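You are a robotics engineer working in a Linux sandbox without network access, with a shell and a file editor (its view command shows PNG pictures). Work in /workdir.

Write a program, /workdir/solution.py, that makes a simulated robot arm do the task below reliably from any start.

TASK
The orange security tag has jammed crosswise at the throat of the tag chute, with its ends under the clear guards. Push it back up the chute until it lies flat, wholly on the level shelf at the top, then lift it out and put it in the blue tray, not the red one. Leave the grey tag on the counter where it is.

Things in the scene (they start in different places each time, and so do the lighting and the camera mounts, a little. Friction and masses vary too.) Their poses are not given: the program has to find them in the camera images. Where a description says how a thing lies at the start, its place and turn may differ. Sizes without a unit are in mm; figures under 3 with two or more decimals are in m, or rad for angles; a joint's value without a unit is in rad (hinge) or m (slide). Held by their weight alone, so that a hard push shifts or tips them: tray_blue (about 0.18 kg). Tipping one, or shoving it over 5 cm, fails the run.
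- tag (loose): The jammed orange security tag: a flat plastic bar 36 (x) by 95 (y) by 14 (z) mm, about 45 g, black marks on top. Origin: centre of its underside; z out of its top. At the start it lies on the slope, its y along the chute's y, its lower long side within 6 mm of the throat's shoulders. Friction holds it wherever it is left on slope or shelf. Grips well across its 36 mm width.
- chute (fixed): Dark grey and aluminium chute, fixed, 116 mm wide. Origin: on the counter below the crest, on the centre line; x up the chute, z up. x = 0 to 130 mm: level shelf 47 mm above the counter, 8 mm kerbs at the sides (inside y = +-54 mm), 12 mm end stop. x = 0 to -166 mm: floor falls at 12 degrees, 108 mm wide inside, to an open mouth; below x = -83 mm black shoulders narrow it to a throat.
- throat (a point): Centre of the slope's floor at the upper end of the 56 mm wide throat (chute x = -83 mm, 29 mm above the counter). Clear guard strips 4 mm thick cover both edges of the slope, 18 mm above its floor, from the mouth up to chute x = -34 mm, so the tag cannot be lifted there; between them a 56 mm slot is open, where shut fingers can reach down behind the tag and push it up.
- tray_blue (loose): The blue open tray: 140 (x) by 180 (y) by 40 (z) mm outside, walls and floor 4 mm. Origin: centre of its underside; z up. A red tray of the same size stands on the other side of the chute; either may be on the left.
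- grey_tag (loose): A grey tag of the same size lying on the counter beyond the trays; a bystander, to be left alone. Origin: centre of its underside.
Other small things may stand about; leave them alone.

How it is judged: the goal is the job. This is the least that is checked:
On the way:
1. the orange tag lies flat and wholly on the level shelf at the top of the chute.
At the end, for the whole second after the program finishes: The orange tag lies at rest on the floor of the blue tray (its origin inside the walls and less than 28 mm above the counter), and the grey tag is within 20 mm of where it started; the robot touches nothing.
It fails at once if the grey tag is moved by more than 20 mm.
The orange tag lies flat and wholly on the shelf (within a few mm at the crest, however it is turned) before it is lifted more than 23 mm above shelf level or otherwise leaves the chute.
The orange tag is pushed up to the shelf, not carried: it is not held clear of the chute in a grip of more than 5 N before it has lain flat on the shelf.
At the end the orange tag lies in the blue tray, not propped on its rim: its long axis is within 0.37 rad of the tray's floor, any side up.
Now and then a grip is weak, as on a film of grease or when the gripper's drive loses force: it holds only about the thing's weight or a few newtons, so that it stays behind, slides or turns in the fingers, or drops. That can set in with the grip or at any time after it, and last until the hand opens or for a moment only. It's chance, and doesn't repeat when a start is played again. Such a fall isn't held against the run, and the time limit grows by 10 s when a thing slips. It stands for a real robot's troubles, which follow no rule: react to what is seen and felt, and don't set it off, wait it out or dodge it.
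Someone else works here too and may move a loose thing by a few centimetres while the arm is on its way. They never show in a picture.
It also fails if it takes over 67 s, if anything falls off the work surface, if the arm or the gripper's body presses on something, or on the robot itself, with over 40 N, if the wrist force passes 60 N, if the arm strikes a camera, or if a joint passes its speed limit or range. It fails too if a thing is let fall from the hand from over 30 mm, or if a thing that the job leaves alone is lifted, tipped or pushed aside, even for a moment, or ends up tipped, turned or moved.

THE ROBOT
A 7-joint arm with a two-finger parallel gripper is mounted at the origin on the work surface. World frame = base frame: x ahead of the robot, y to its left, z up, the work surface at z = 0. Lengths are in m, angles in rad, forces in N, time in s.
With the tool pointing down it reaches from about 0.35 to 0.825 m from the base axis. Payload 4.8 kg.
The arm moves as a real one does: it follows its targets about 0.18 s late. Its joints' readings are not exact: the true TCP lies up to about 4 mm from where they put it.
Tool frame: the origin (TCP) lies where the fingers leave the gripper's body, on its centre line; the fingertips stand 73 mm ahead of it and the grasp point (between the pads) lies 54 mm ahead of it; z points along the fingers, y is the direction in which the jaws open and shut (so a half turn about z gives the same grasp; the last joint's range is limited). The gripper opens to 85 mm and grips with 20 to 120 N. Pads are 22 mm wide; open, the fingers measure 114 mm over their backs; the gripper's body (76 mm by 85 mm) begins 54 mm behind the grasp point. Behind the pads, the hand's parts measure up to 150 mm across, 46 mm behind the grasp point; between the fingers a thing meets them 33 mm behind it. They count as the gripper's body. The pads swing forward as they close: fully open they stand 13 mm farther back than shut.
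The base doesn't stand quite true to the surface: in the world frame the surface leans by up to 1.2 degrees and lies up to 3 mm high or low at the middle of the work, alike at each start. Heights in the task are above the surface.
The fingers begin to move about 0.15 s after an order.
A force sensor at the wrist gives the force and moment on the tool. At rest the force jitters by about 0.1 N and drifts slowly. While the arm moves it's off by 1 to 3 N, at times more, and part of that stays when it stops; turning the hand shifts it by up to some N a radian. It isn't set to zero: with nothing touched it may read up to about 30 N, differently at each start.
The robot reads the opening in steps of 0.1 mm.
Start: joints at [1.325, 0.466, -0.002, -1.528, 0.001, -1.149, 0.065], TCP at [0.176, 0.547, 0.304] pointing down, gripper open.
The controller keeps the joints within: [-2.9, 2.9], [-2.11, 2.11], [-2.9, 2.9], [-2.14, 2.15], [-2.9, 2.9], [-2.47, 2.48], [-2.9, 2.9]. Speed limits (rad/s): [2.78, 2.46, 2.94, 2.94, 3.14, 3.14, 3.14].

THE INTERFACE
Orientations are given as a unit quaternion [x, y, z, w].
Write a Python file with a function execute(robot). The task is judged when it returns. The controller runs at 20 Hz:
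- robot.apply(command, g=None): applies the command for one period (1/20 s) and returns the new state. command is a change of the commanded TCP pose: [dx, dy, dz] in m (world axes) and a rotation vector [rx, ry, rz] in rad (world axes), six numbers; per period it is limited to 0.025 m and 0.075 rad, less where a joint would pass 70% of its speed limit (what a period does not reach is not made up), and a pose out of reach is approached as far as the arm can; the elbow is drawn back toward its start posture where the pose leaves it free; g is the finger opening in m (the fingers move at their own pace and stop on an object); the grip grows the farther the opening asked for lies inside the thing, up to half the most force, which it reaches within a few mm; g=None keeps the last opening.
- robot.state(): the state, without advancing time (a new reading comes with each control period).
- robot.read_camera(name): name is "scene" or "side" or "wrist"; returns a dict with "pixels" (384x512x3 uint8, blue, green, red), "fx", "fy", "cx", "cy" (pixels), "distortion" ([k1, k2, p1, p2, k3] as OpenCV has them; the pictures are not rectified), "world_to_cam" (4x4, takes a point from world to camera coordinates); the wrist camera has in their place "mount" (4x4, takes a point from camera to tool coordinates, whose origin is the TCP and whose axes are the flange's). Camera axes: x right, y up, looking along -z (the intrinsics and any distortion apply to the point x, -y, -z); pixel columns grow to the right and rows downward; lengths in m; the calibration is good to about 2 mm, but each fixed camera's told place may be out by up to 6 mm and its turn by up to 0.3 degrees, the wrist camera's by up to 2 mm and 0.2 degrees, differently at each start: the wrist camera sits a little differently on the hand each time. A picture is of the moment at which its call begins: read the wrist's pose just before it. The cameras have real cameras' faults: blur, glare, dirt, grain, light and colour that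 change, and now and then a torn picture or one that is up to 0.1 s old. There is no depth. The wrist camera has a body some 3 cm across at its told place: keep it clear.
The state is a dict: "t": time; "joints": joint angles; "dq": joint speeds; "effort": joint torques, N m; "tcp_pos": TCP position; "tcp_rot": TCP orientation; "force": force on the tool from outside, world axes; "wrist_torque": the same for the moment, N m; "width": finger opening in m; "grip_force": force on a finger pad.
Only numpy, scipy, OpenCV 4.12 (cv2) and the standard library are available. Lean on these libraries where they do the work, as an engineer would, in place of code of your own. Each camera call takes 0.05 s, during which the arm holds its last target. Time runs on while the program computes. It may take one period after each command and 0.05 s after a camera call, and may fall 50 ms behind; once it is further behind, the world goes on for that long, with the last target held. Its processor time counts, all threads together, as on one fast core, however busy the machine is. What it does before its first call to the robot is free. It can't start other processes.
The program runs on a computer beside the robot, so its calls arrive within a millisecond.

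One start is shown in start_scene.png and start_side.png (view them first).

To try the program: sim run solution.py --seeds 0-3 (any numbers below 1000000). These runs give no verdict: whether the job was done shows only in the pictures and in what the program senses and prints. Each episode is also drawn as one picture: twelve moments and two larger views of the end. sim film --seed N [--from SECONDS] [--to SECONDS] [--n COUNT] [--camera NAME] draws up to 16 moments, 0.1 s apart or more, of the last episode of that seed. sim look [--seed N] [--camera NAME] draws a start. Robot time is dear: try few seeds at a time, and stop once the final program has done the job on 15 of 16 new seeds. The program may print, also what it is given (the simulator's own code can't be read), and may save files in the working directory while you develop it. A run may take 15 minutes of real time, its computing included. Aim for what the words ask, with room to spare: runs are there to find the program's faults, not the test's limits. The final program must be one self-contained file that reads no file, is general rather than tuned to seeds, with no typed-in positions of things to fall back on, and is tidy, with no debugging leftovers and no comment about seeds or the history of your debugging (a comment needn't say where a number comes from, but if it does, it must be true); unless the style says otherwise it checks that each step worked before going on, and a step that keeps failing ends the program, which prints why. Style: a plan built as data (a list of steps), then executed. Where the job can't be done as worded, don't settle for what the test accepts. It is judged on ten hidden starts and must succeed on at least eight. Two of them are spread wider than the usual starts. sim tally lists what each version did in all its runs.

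View /workdir/start_scene.png

View /workdir/start_side.png

```bash
cd /workdir; ls -la; sim --help; nproc; python3 -c "import cv2,scipy,numpy;print(cv2.__version__,scipy.__version__,numpy.__version__)"
```

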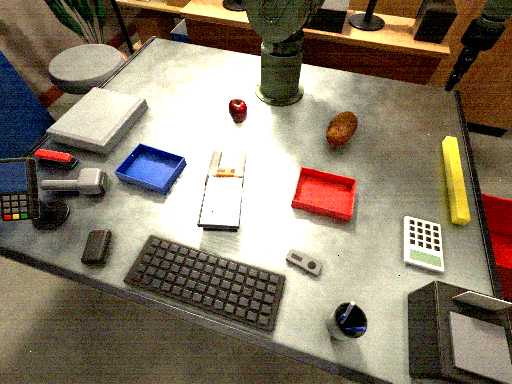

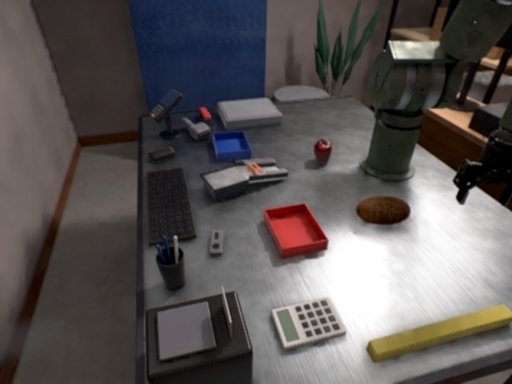

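```text
total 636
drwxr-xr-x  3 agent agent   4096 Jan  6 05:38 .
drwxr-xr-x 23 root  root    4096 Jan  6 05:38 ..
drwxr-xr-x  2 agent agent   4096 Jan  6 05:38 pics
-rw-r--r--  1 agent agent 409172 Jan  1  1970 start_scene.png
-rw-r--r--  1 agent agent 228879 Jan  1  1970 start_side.png
usage: sim [-h] {run,look,film,tally} ...

positional arguments:
  {run,look,film,tally}

options:
  -h, --help            show this help message and exit
4
4.12.0 1.16.1 2.3.5
```

```bash
cd /workdir; sim run --help; sim look --help; sim film --help; mkdir -p d; cat > probe.py <<'E'
import numpy as np, cv2, pickle, time
def execute(robot):
    s=robot.state(); print(s)
    out={'s':s}
    for n in ('scene','side','wrist'):
        c=robot.read_camera(n); out[n]=c
        print(n,{k:v for k,v in c.items() if k!='pixels'})
    pickle.dump(out,open('d/p_%d.pkl'%time.time_ns(),'wb'))
E
sim run probe.py --seeds 0; ls pics d
```

```text
usage: sim run [-h] [--seeds SEEDS] [--film] program

positional arguments:
  program

options:
  -h, --help     show this help message and exit
  --seeds SEEDS
  --film
usage: sim look [-h] [--seed SEED] [--camera CAMERA]

options:
  -h, --help       show this help message and exit
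  --seed SEED
  --camera CAMERA
usage: sim film [-h] [--seed SEED] [--from START] [--to STOP] [--n N]
                [--camera CAMERA]

options:
  -h, --help       show this help message and exit
  --seed SEED
  --from START
  --to STOP
  --n N
  --camera CAMERA
seed 0: ran (1.45 s)
  peaks (forces smoothed over 0.04 s; joint_speed as a share of its limit): {'wrist_N': 0.03, 'joint_speed': 0.0}
  printed:
    {'t': 0.0, 'joints': array([ 1.32540340e+00,  4.66205804e-01, -1.52748494e-03, -1.52819644e+00,
            8.61186399e-04, -1.14870684e+00,  6.46024203e-02]), 'dq': array([-6.57932257e-04, -2.38643513e-04, -4.65555932e-04, -5.76859071e-04,
            2.80879553e-04,  2.33834305e-03, -7.90657987e-05]), 'effort': array([-3.38850763e-01, -7.21891898e+01, -4.41763426e+00,  2.75702492e+01,
           -1.21360736e+00,  5.66082829e-02,  1.03065667e-02]), 'tcp_pos': array([0.1762129 , 0.54693684, 0.30320019]), 'tcp_rot': array([ 8.08286243e-01,  5.88789243e-01, -6.14049656e-04,  4.47017015e-04]), 'force': array([  5.91231824,  11.52877108, -19.32123525]), 'wrist_torque': array([ 0.28350606, -0.359934  , -0.13059956]), 'grip_force': 0.0, 'width': 0.08544}
    scene {'fx': 265.70666666666665, 'fy': 265.70666666666665, 'cx': 255.5, 'cy': 191.5, 'distortion': array([0.0016, 0.    , 0.    , 0.    , 0.    ]), 'world_to_cam': array([[-0.2601803 ,  0.96551573, -0.00925123,  0.07470311],
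           [-0.79731403, -0.20943067,  0.5660646 ,  0.445732  ],
           [ 0.54460679,  0.15465499,  0.82430897, -1.1679039 ],
           [ 0.        ,  0.        ,  0.        ,  1.        ]])}
    side {'fx': 340.576, 'fy': 340.576, 'cx': 255.5, 'cy': 191.5, 'distortion': array([-0.05,  0.06,  0.  ,  0.  ,  0.  ]), 'world_to_cam': array([[-0.9725584 ,  0.232044  ,  0.01690393,  0.55365901],
           [-0.11320351, -0.53543655,  0.8369544 ,  0.05896882],
           [ 0.20326123,  0.81207345,  0.54701151, -1.33977718],
           [ 0.        ,  0.        ,  0.        ,  1.        ]])}
    wrist {'fx': 343.0613333333333, 'fy': 345.37600000000003, 'cx': 255.5, 'cy': 191.5, 'distortion': array([-0.06538,  0.06   ,  0.     ,  0.     ,  0.     ]), 'mount': array([[-1.39470616e-03,  9.58338394e-01,  2.85631890e-01,
             7.17544317e-02],
           [ 9.99998708e-01,  1.10814267e-03,  1.16488635e-03,
             1.68242956e-02],
           [ 7.99834427e-04,  2.85633146e-01, -9.58338701e-01,
            -6.91013308e-02],
           [ 0.00000000e+00,  0.00000000e+00,  0.00000000e+00,
             1.00000000e+00]])}
1 run
d:
p_1799213910108155360.pkl

pics:
```

```bash
cd /workdir; for s in 1 2 3 4 5 6; do sim look --seed $s --camera scene;  done; sim look --seed 0 --camera wrist; ls -la pics . ; sim tally
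```

```text
picture: /workdir/pics/look_1.png
picture: /workdir/pics/look_2.png
picture: /workdir/pics/look_3.png
picture: /workdir/pics/look_4.png
picture: /workdir/pics/look_5.png
picture: /workdir/pics/look_6.png
picture: /workdir/pics/look_7.png
.:
total 644
drwxr-xr-x  4 agent agent   4096 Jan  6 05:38 .
drwxr-xr-x 23 root  root    4096 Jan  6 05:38 ..
drwxr-xr-x  2 agent agent   4096 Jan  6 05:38 d
drwxr-xr-x  2 agent agent   4096 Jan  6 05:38 pics
-rw-r--r--  1 agent agent    303 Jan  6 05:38 probe.py
-rw-r--r--  1 agent agent 409172 Jan  1  1970 start_scene.png
-rw-r--r--  1 agent agent 228879 Jan  1  1970 start_side.png

pics:
total 1936
drwxr-xr-x 2 agent agent   4096 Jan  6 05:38 .
drwxr-xr-x 4 agent agent   4096 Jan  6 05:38 ..
-rw-r--r-- 1 agent agent 252181 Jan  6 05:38 look_1.png
-rw-r--r-- 1 agent agent 261467 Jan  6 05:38 look_2.png
-rw-r--r-- 1 agent agent 265411 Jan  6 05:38 look_3.png
-rw-r--r-- 1 agent agent 239482 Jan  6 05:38 look_4.png
-rw-r--r-- 1 agent agent 381187 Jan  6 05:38 look_5.png
-rw-r--r-- 1 agent agent 346578 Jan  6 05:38 look_6.png
-rw-r--r-- 1 agent agent 214132 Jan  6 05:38 look_7.png
version 1, probe.py: 1 runs, on seeds 0; peak wrist force 0 N, highest fall 0 mm, largest shift of a thing to be left alone 0 mm
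The program as it stands hasn't run.
```

```bash
cd /workdir; python3 -c "
import cv2,numpy as np
im=[cv2.imread(f'pics/look_{i}.png') for i in range(1,7)]
print(im[0].shape)
cv2.imwrite('d/m.png',np.vstack([np.hstack(im[:3]),np.hstack(im[3:])]))"
```

View /workdir/d/m.png

View /workdir/pics/look_7.png

```text
(384, 512, 3)
```

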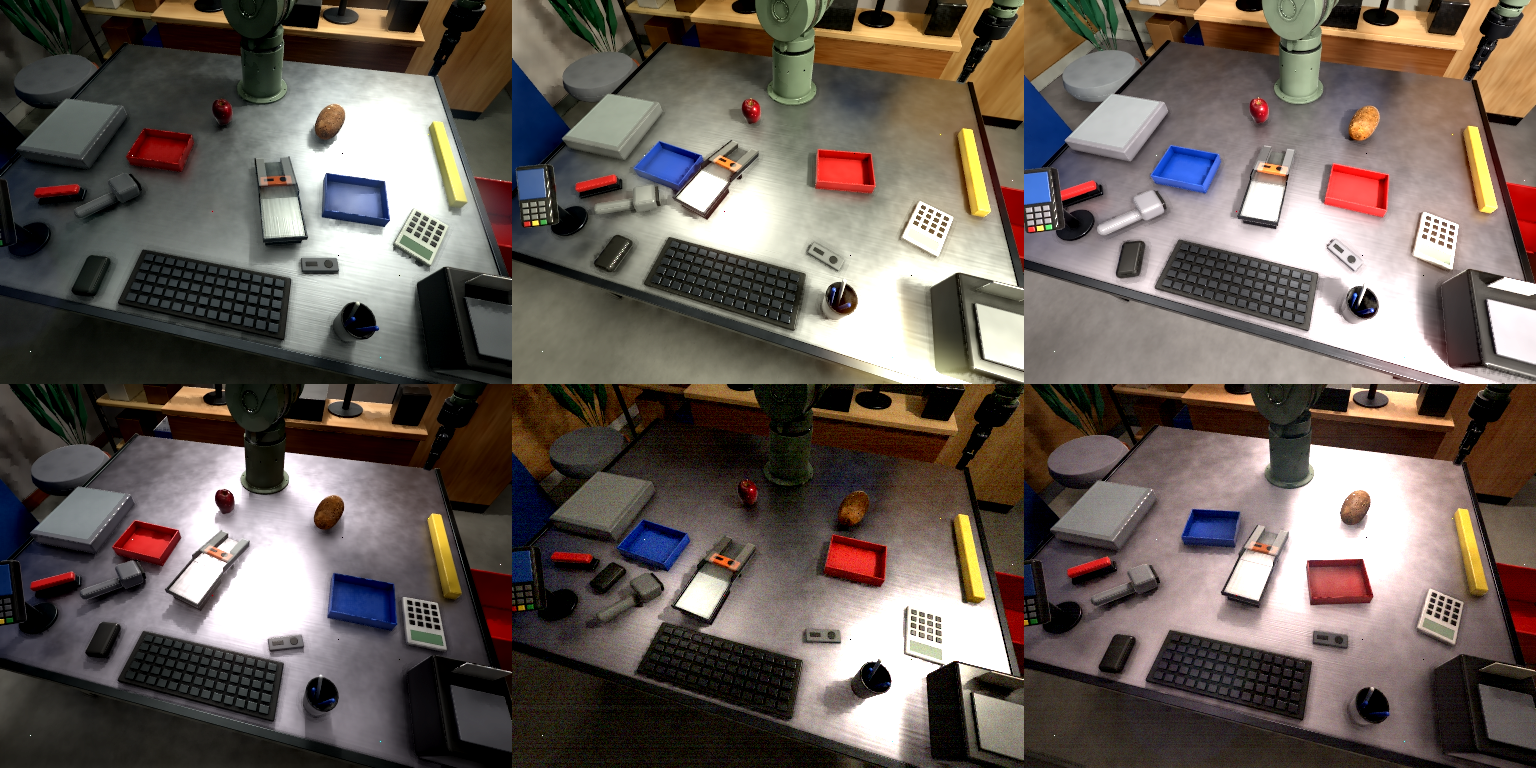

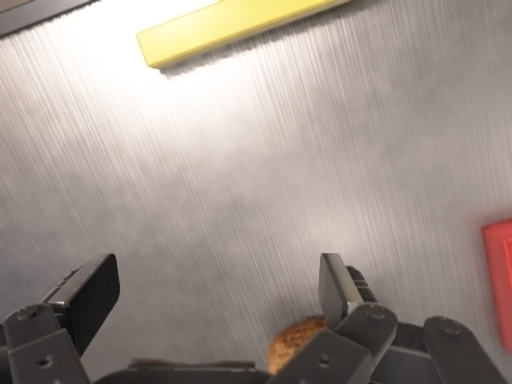

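```bash
cd /workdir; cat > probe.py <<'E'
import numpy as np, cv2, pickle, time
from scipy.spatial.transform import Rotation as R
def K(c): return np.array([[c['fx'],0,c['cx']],[0,c['fy'],c['cy']],[0,0,1]])
def back(c,uv,z):
    T=np.linalg.inv(c['world_to_cam'])
    n=cv2.undistortPoints(np.array(uv,float).reshape(-1,1,2),K(c),c['distortion']).reshape(-1,2)
    d=np.c_[n[:,0],-n[:,1],-np.ones(len(n))]@T[:3,:3].T
    return T[:3,3]+d*((z-T[2,3])/d[:,2])[:,None]
def execute(robot):
    s=robot.state(); out={'views':[],'log':[]}
    for n in ('scene','side'):
        out[n]=[robot.read_camera(n) for _ in range(3)]
    c=out['scene'][0]
    im=np.median([x['pixels'] for x in out['scene']],0).astype(np.uint8)
    h=cv2.cvtColor(im,cv2.COLOR_BGR2HSV)
    m=cv2.inRange(h,(5,110,110),(22,255,255))
    n,l,st,ce=cv2.connectedComponentsWithStats(cv2.morphologyEx(m,cv2.MORPH_CLOSE,np.ones((3,3))))
    best=None
    for i in range(1,n):
        if st[i,4]<15: continue
        P=back(c,np.argwhere(l==i)[:,::-1],0.045)
        (x,y),(a,b),t=cv2.minAreaRect((P[:,:2]*1000).astype(np.float32))
        if a>b: a,b,t=b,a,t+90
        if 380<x<700 and abs(y)<200:
            sc=abs(a-36)+abs(b-80)*.5
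            print(x,y,a,b,t,sc)
            if best is None or sc<best[0]: best=(sc,x/1000,y/1000,(t+90)%180-90)
    _,x,y,t=best; t=np.radians(t); out['guess']=(x,y,t)
    cur=[s['tcp_pos'].copy(),R.from_quat(s['tcp_rot'])]
    def go(p,yaw,T,g=None):
        r=R.from_euler('z',yaw)*R.from_euler('x',np.pi)
        dp=np.array(p)-cur[0]; dr=(r*cur[1].inv()).as_rotvec(); N=int(T*20)
        u=np.linspace(0,1,N+1); u=u*u*(3-2*u)
        for k in list(np.diff(u))+[0]*10:
            cur[0]=cur[0]+dp*k
            s=robot.apply(np.r_[dp*k,dr*k],g); out['log'].append((cur[0].copy(),s))
        cur[1]=r
        print('err',s['tcp_pos']-p,(R.from_quat(s['tcp_rot'])*r.inv()).as_rotvec(),s['joints'],s['force'])
        s=robot.state(); out['views'].append((s,robot.read_camera('wrist')))
    ex=np.array([np.cos(t),np.sin(t),0]); ey=np.array([-np.sin(t),np.cos(t),0]); o=np.array([x,y,0])
    go(o+ex*.04+[0,0,.25],t+np.pi/2,2.5)
    go(o+ex*.04+ey*-.03+[0,0,.20],t+np.pi/2,1)
    go(o-ex*.035+[0,0,.17],t+np.pi/2,1,0.0)
    out['side2']=robot.read_camera('side')
    hb=cv2.inRange(h,(100,130,50),(125,255,255))
    n,l,st,ce=cv2.connectedComponentsWithStats(hb)
    P=back(c,ce,0.02); ok=[i for i in range(1,n) if .3<P[i,0]<.8 and abs(P[i,1])<.45]
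    i=max(ok,key=lambda i:st[i,4]); print('tray',P[i])
    go(o+[0,0,.27],t+np.pi/2,.8,0.085)
    go([P[i,0],P[i,1]-.02,.27],t+np.pi/2,1.5)
    pickle.dump(out,open('d/q_%d.pkl'%time.time_ns(),'wb'))
E
rm d/p_*; sim run probe.py --seeds 0-5
```

```text
seed 0: ran (11.2 s)
  peaks (forces smoothed over 0.04 s; joint_speed as a share of its limit): {'wrist_N': 1.2, 'joint_speed': 0.28}
  printed:
    532.2877807617188 37.8511962890625 31.82801055908203 92.08116149902344 162.69871520996094 10.212570190429688
    err [-0.00028435  0.00110033  0.00030679] [ 1.63093654e-03 -9.22140990e-06  3.18530279e-03] [ 0.19517362  0.54587996 -0.12061331 -1.56551389  0.07462361 -1.03449695
     -1.21819696] [  5.87531328  11.56097215 -19.42991985]
    err [-7.63899105e-05  4.84760112e-04 -4.03005685e-04] [0.001113   0.0014977  0.00284022] [ 0.12094608  0.58159619 -0.08381566 -1.65008418  0.05961151 -0.91382784
     -1.25727298] [  5.87731315  11.40911708 -19.41097262]
    err [ 0.00023592 -0.00023986  0.00046951] [ 0.00093605 -0.00012665 -0.00107309] [ 0.24376375  0.52991211 -0.09752707 -1.84325831  0.07194781 -0.77151737
     -1.15978229] [  5.91367988  11.58716133 -19.45501083]
    tray [ 0.43261001 -0.27051168  0.02      ]
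    err [-0.00040526  0.00052461  0.00058102] [ 0.00195527 -0.00042425 -0.0007691 ] [ 0.19831253  0.43947744 -0.07705902 -1.67056994  0.04035603 -1.03237462
     -1.16015315] [  6.11311447  11.92912366 -19.40467631]
    err [0.00068392 0.00149055 0.00066631] [ 0.00204594 -0.0011409   0.00192951] [-0.41178959  0.4360687  -0.14188676 -1.68561192  0.07267942 -1.02501682
     -1.84905564] [  5.96287353  11.55642714 -19.08803206]
seed 1: ran (11.2 s)
  peaks (forces smoothed over 0.04 s; joint_speed as a share of its limit): {'wrist_N': 1.26, 'joint_speed': 0.32}
  printed:
    521.81103515625 139.7375030517578 30.384033203125 56.25589370727539 15.448324203491211 17.488019943237305
    err [-0.0003452   0.000934    0.00107422] [ 0.00187326 -0.00030663  0.00063469] [ 0.34815704  0.53493206 -0.0296542  -1.56623744  0.0194773  -1.03981446
     -1.52822338] [  2.04352284 -10.28194546  -4.9025764 ]
    err [8.68993029e-05 5.70204903e-04 5.26914080e-04] [0.001412   0.000654   0.00054321] [ 0.29102126  0.59632084 -0.02297893 -1.60967957  0.01793333 -0.93604277
     -1.57955664] [  2.38104397 -10.12152621  -4.89620993]
    err [0.00050639 0.00014354 0.00077857] [ 1.42210025e-03 -1.05914687e-05 -7.47229711e-04] [ 0.38537805  0.52689676 -0.06745576 -1.84128454  0.05040253 -0.77456799
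     -1.54860898] [  2.14610995 -10.16779771  -4.87270902]
    tray [0.53341239 0.38760679 0.02      ]
    err [-0.00043712  0.00024511  0.00059372] [ 0.00198426  0.00049499 -0.00070858] [ 0.36831981  0.44466181 -0.05123537 -1.65894572  0.02793584 -1.03850622
     -1.53179131] [  2.14752709 -10.27726348  -4.61373679]
    err [ 0.00033373 -0.00032332  0.00090808] [ 0.00133414  0.00016812 -0.00091525] [ 0.61710693  0.62147747  0.07010135 -1.35152783 -0.04307227 -1.16938227
     -1.14852509] [  2.06643354 -10.2489402   -4.74610893]
seed 2: ran (11.2 s)
  peaks (forces smoothed over 0.04 s; joint_speed as a share of its limit): {'wrist_N': 1.24, 'joint_speed': 0.36}
  printed:
    513.76220703125 -96.53824615478516 41.612449645996094 76.92139434814453 163.32942962646484 7.151752471923828
    470.7470703125 190.78341674804688 0.0003762245469260961 86.78429412841797 99.77073574066162 39.39177083966206
    err [-0.00012229  0.00124837  0.00046262] [ 0.00170439 -0.00038748  0.00251529] [-0.01015636  0.544499   -0.1666568  -1.57706717  0.10253485 -1.02839786
     -1.4884369 ] [ -0.30474056  -4.51587249 -16.43099315]
    err [-0.00019041  0.00056839 -0.00092711] [0.00166017 0.00248639 0.0019881 ] [-0.104714    0.58770756 -0.1067858  -1.64571912  0.07608324 -0.91496527
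     -1.52209477] [ -0.20265644  -4.162045   -16.64972086]
    err [ 6.94233589e-05 -1.26413314e-04  3.73794796e-04] [ 0.00078273  0.00027274 -0.00066257] [-0.00966883  0.51685315 -0.12102343 -1.87244407  0.08799964 -0.75773981
     -1.45817058] [ -0.50627319  -4.53895481 -16.59400851]
    tray [ 0.54374281 -0.29903946  0.02      ]
    err [-0.00039119  0.00061514  0.00032592] [ 1.97686113e-03 -9.80913758e-05 -3.74751218e-04] [-0.04155805  0.42536791 -0.09665146 -1.69587762  0.04898241 -1.02279471
     -1.43461077] [ -0.57081465  -4.31926823 -16.60421026]
    err [ 0.00052052  0.00102892 -0.00020423] [0.00195784 0.00076322 0.00277186] [-0.46203994  0.60981669 -0.01266609 -1.3840752   0.00947725 -1.14932771
     -1.75888677] [ -0.48315221  -4.25515871 -16.43372233]
seed 3: ran (11.2 s)
  peaks (forces smoothed over 0.04 s; joint_speed as a share of its limit): {'wrist_N': 1.21, 'joint_speed': 0.31}; upsets: ['tray_blue was moved 25 mm at 4.1 s']
  printed:
    512.4476318359375 25.448444366455078 53.662147521972656 96.51089477539062 173.07837677001953 25.91759490966797
    err [-0.00036404  0.00109924  0.00045997] [1.79522871e-03 5.65698950e-05 2.77493084e-03] [ 0.19550944  0.51296542 -0.1258422  -1.62040413  0.0747905  -1.01277404
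     -1.40665295] [ 5.35407428 -0.20670605  0.149713  ]
    err [-9.20424784e-07  5.43056392e-04 -3.49958294e-05] [0.0013606  0.00112491 0.00243237] [ 0.11630953  0.56090874 -0.0902914  -1.68684178  0.06317847 -0.89772572
     -1.45206015] [5.10555645 0.21847712 0.1083046 ]
    err [ 3.30565995e-04 -5.68271775e-05  4.68641870e-04] [ 1.18439987e-03  9.03848877e-05 -5.85942053e-04] [ 0.22597879  0.49939282 -0.11204627 -1.9011284   0.08079026 -0.74527809
     -1.38127407] [5.49394013 0.06832169 0.17237292]
    tray [ 0.55388539 -0.2656293   0.02      ]
    err [-0.00044507  0.00040336  0.00063816] [ 0.00205411 -0.00031868 -0.0006968 ] [ 0.19593003  0.40661565 -0.09651667 -1.72347794  0.04730061 -1.01315571
     -1.36703975] [ 5.22568432 -0.41536938  0.14571064]
    err [ 0.00044276  0.00139263 -0.00053413] [0.00219681 0.0016445  0.00299325] [-0.39325102  0.60154798 -0.03323934 -1.40216533  0.02215742 -1.14063088
     -1.88289334] [ 5.35495465 -0.11303554  0.24596499]
seed 4: ran (11.2 s)
  peaks (forces smoothed over 0.04 s; joint_speed as a share of its limit): {'wrist_N': 1.21, 'joint_speed': 0.34}
  printed:
    490.5853271484375 -56.569000244140625 36.71052169799805 55.36333465576172 164.36499786376953 13.028854370117188
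    err [-0.00014284  0.00120944  0.00053101] [ 0.00188131 -0.00056329  0.00244878] [ 0.08068014  0.49772554 -0.1879755  -1.65773913  0.10880546 -0.9958563
     -1.44455111] [-13.11678737  -0.95432885  -3.85132487]
    err [-0.0001452   0.0005268  -0.00062881] [0.00138424 0.00214061 0.00205941] [-0.01586306  0.54318978 -0.13162533 -1.72874546  0.08971807 -0.87778237
     -1.48621809] [-13.12162679  -0.94112364  -3.79224749]
    err [ 2.48159409e-04 -8.61391569e-05  5.03963773e-04] [ 0.00107534 -0.00010514 -0.00060551] [ 0.09182509  0.47972601 -0.14498728 -1.9433062   0.10231135 -0.725402
     -1.41092439] [-13.13353445  -1.34070438  -3.82443708]
    tray [0.56979917 0.41473658 0.02      ]
    err [-0.00047048  0.00049017  0.00038724] [ 0.0019674  -0.00016586 -0.00068833] [ 0.06256177  0.38110605 -0.1304011  -1.76719769  0.05997137 -0.99699316
     -1.38834529] [-13.07138487  -0.92824932  -4.26995339]
    err [ 0.00043607 -0.00096597  0.00135549] [ 0.00141139 -0.00093741 -0.00157288] [ 0.59090024  0.70428226  0.12209762 -1.1994196  -0.0829201  -1.24100786
     -0.58538057] [-13.2774325   -1.43067688  -4.07329351]
seed 5: ran (11.2 s)
  peaks (forces smoothed over 0.04 s; joint_speed as a share of its limit): {'wrist_N': 1.21, 'joint_speed': 0.36}
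  printed:
    566.5447998046875 -76.62240600585938 35.079315185546875 94.36865997314453 168.78266143798828 8.10501480102539
    err [-0.00026402  0.00130445  0.00051308] [ 0.0017365  -0.00013575  0.00265873] [-0.01676517  0.61305405 -0.09225611 -1.44513818  0.06190714 -1.0862225
     -1.49879798] [  2.49647351 -13.76902237  -2.20083445]
    err [-6.19994648e-05  5.64848472e-04 -4.94646186e-04] [0.00158906 0.00164823 0.00194718] [-0.09679117  0.65595371 -0.04466467 -1.50801558  0.03442457 -0.98022508
     -1.52834674] [  2.55959917 -13.55082607  -2.76314402]
    err [ 1.85795899e-04 -9.03560777e-05  4.51896224e-04] [ 0.00080666  0.00013086 -0.00035091] [-0.01066481  0.57793819 -0.0696313  -1.74959868  0.05329413 -0.8160607
     -1.48018049] [  2.76629741 -13.68060224  -2.78001473]
    tray [ 0.54671002 -0.34110353  0.02      ]
    err [-0.0003428   0.00060042  0.00050561] [ 0.00198749 -0.00021534 -0.00035694] [-0.04285483  0.50014368 -0.03719258 -1.56894065  0.02257218 -1.07284112
     -1.46089851] [  2.56489343 -13.58174484  -2.60072212]
    err [ 0.00057228  0.0013053  -0.00010836] [0.00206021 0.00077784 0.00236497] [-0.53784743  0.65069463  0.02171091 -1.30813986 -0.01268649 -1.18460111
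     -1.89311568] [  2.77378883 -13.62394562  -2.41212439]
seed 0 drawn, picture: /workdir/pics/film_7_0.png
seed 1 drawn, picture: /workdir/pics/film_7_1.png
seed 2 drawn, picture: /workdir/pics/film_7_2.png
seed 3 drawn, picture: /workdir/pics/film_7_3.png
seed 4 drawn, picture: /workdir/pics/film_7_4.png
seed 5 drawn, picture: /workdir/pics/film_7_5.png
6 run
```

```bash
cd /workdir; python3 -c "
import cv2,numpy as np,pickle,glob
D=[pickle.load(open(f,'rb')) for f in sorted(glob.glob('d/q_*'))]
rows=[np.hstack([d['views'][k][1]['pixels'] for k in (0,1,2,4)]) for d in D]
cv2.imwrite('d/m.png',np.vstack(rows[:3]));cv2.imwrite('d/m2.png',np.vstack(rows[3:]))
for d in D: print(d['guess'])"
```

View /workdir/d/m.png

View /workdir/d/m2.png

View /workdir/pics/film_7_0.png

```text
(0.5322877807617188, 0.0378511962890625, np.float64(-0.3019643844113975))
(0.5124476318359374, 0.02544844436645508, np.float64(-0.12080511494568387))
(0.51376220703125, -0.09653824615478515, np.float64(-0.29095634120360947))
(0.52181103515625, 0.1397375030517578, np.float64(0.26962412126645213))
(0.5665447998046875, -0.07662240600585937, np.float64(-0.19577949121803062))
(0.4905853271484375, -0.056569000244140626, np.float64(-0.27288226583356867))
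```

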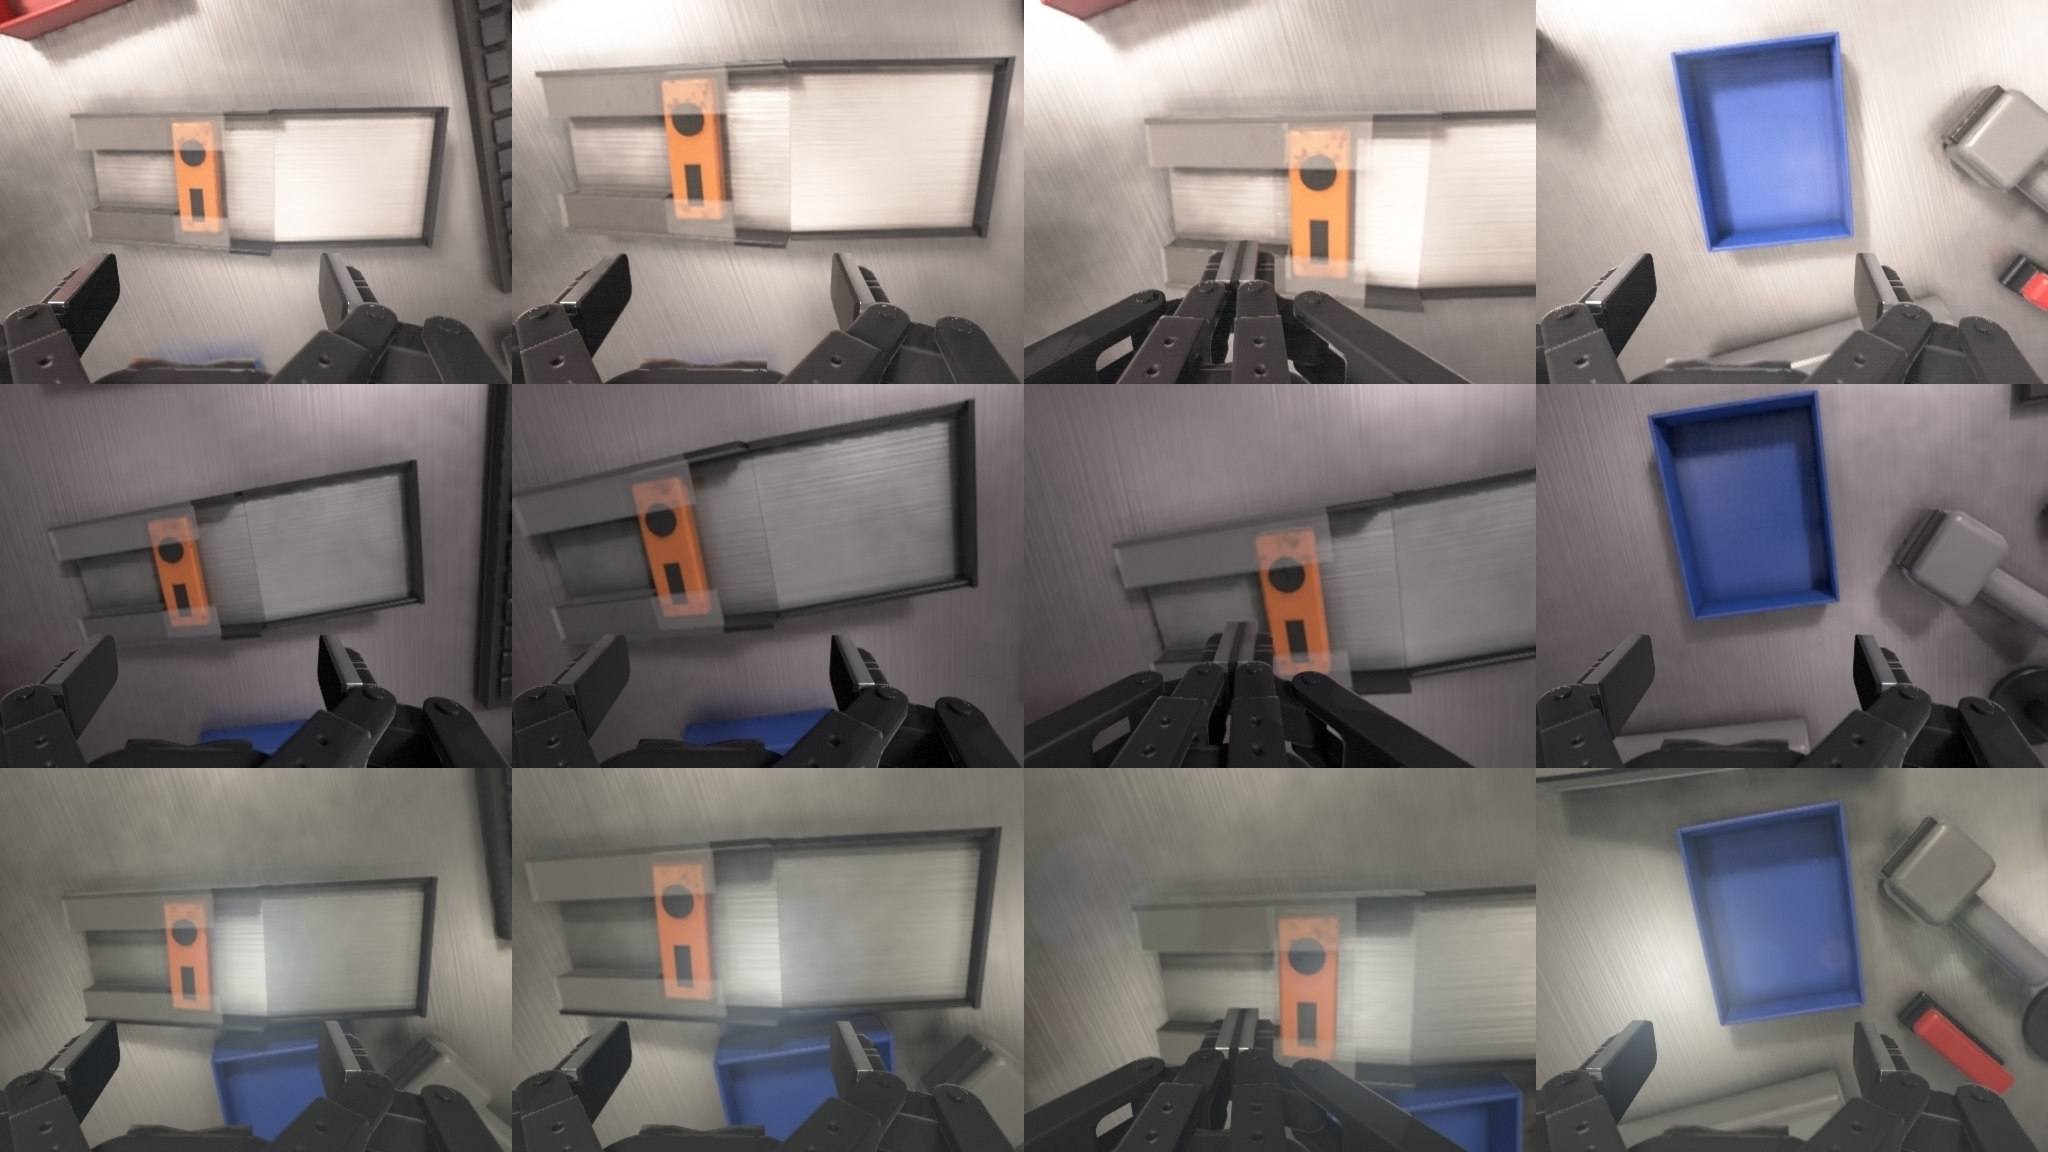

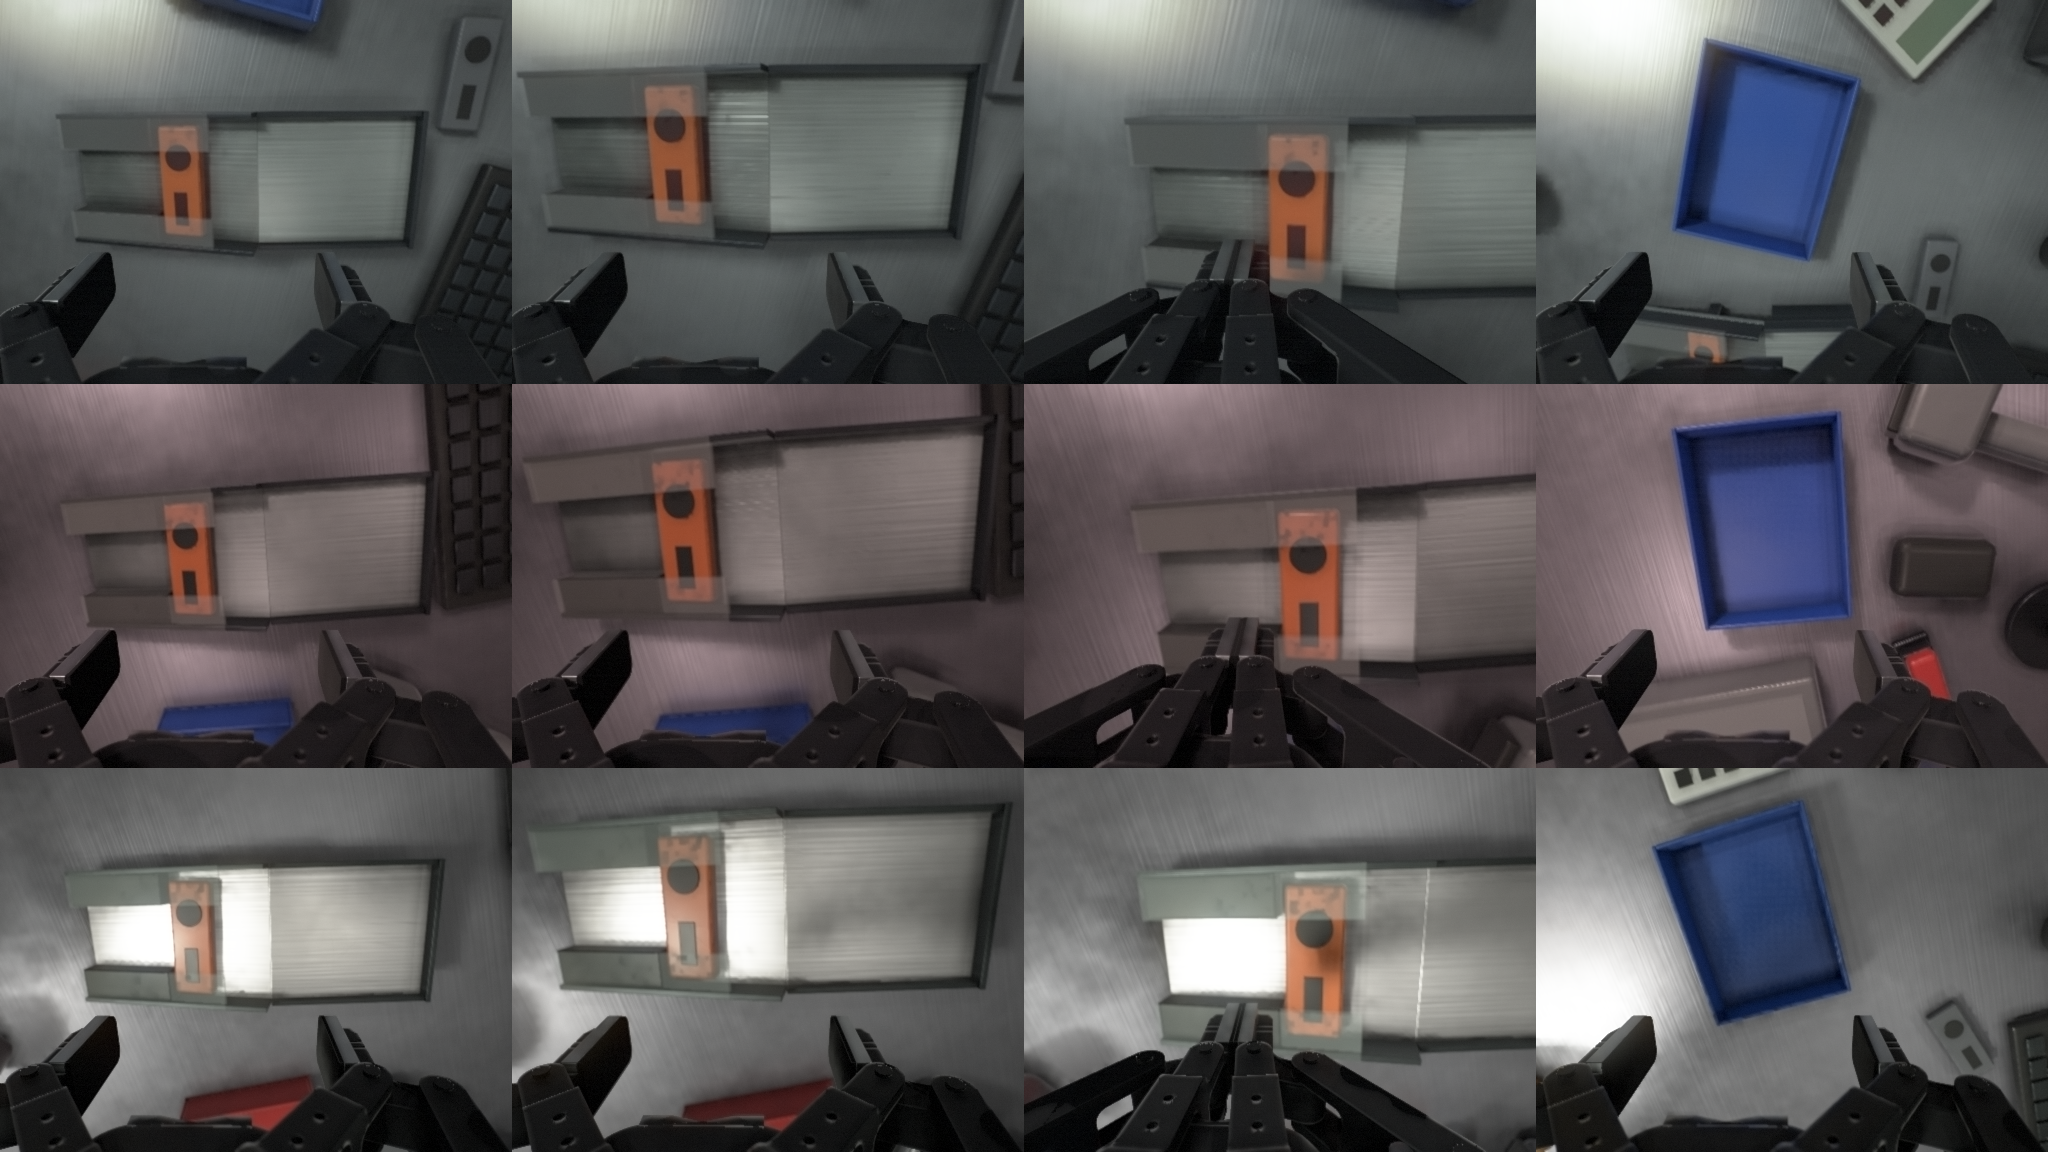

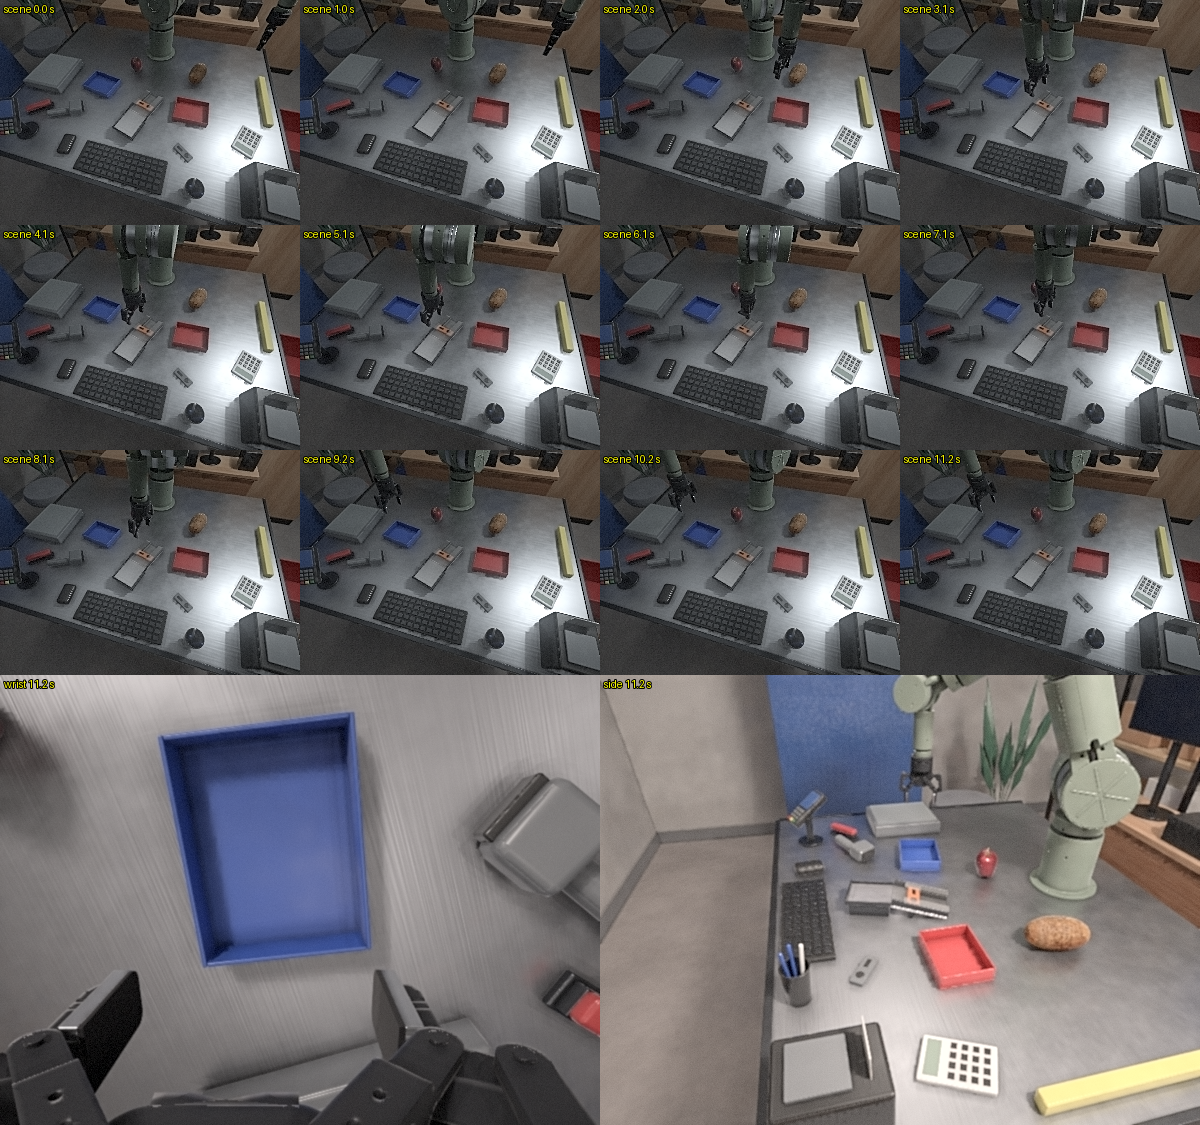

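```bash
cd /workdir; python3 -c "
import cv2,numpy as np,pickle,glob
D=[pickle.load(open(f,'rb')) for f in sorted(glob.glob('d/q_*'))]
r=[cv2.resize(D[i]['views'][1][1]['pixels'][10:280],None,fx=3,fy=3,interpolation=cv2.INTER_CUBIC) for i in (0,5)]
cv2.imwrite('d/m.png',np.vstack(r))
r=[]
for d in D:
  a=[]
  for n,c in (('scene',d['scene'][0]),('side',d['side'][0]),('s2',d['side2'])):
    p=c['world_to_cam']@[d['guess'][0]+.04,d['guess'][1],.045,1];u=int(c['cx']+c['fx']*p[0]/-p[2]);v=int(c['cy']-c['fy']*p[1]/-p[2])
    a.append(cv2.resize(c['pixels'][v-55:v+55,u-55:u+55],None,fx=3,fy=3,interpolation=cv2.INTER_CUBIC))
  r.append(np.vstack(a))
cv2.imwrite('d/m2.png',np.hstack(r))
"
```

View /workdir/d/m.png

View /workdir/d/m2.png

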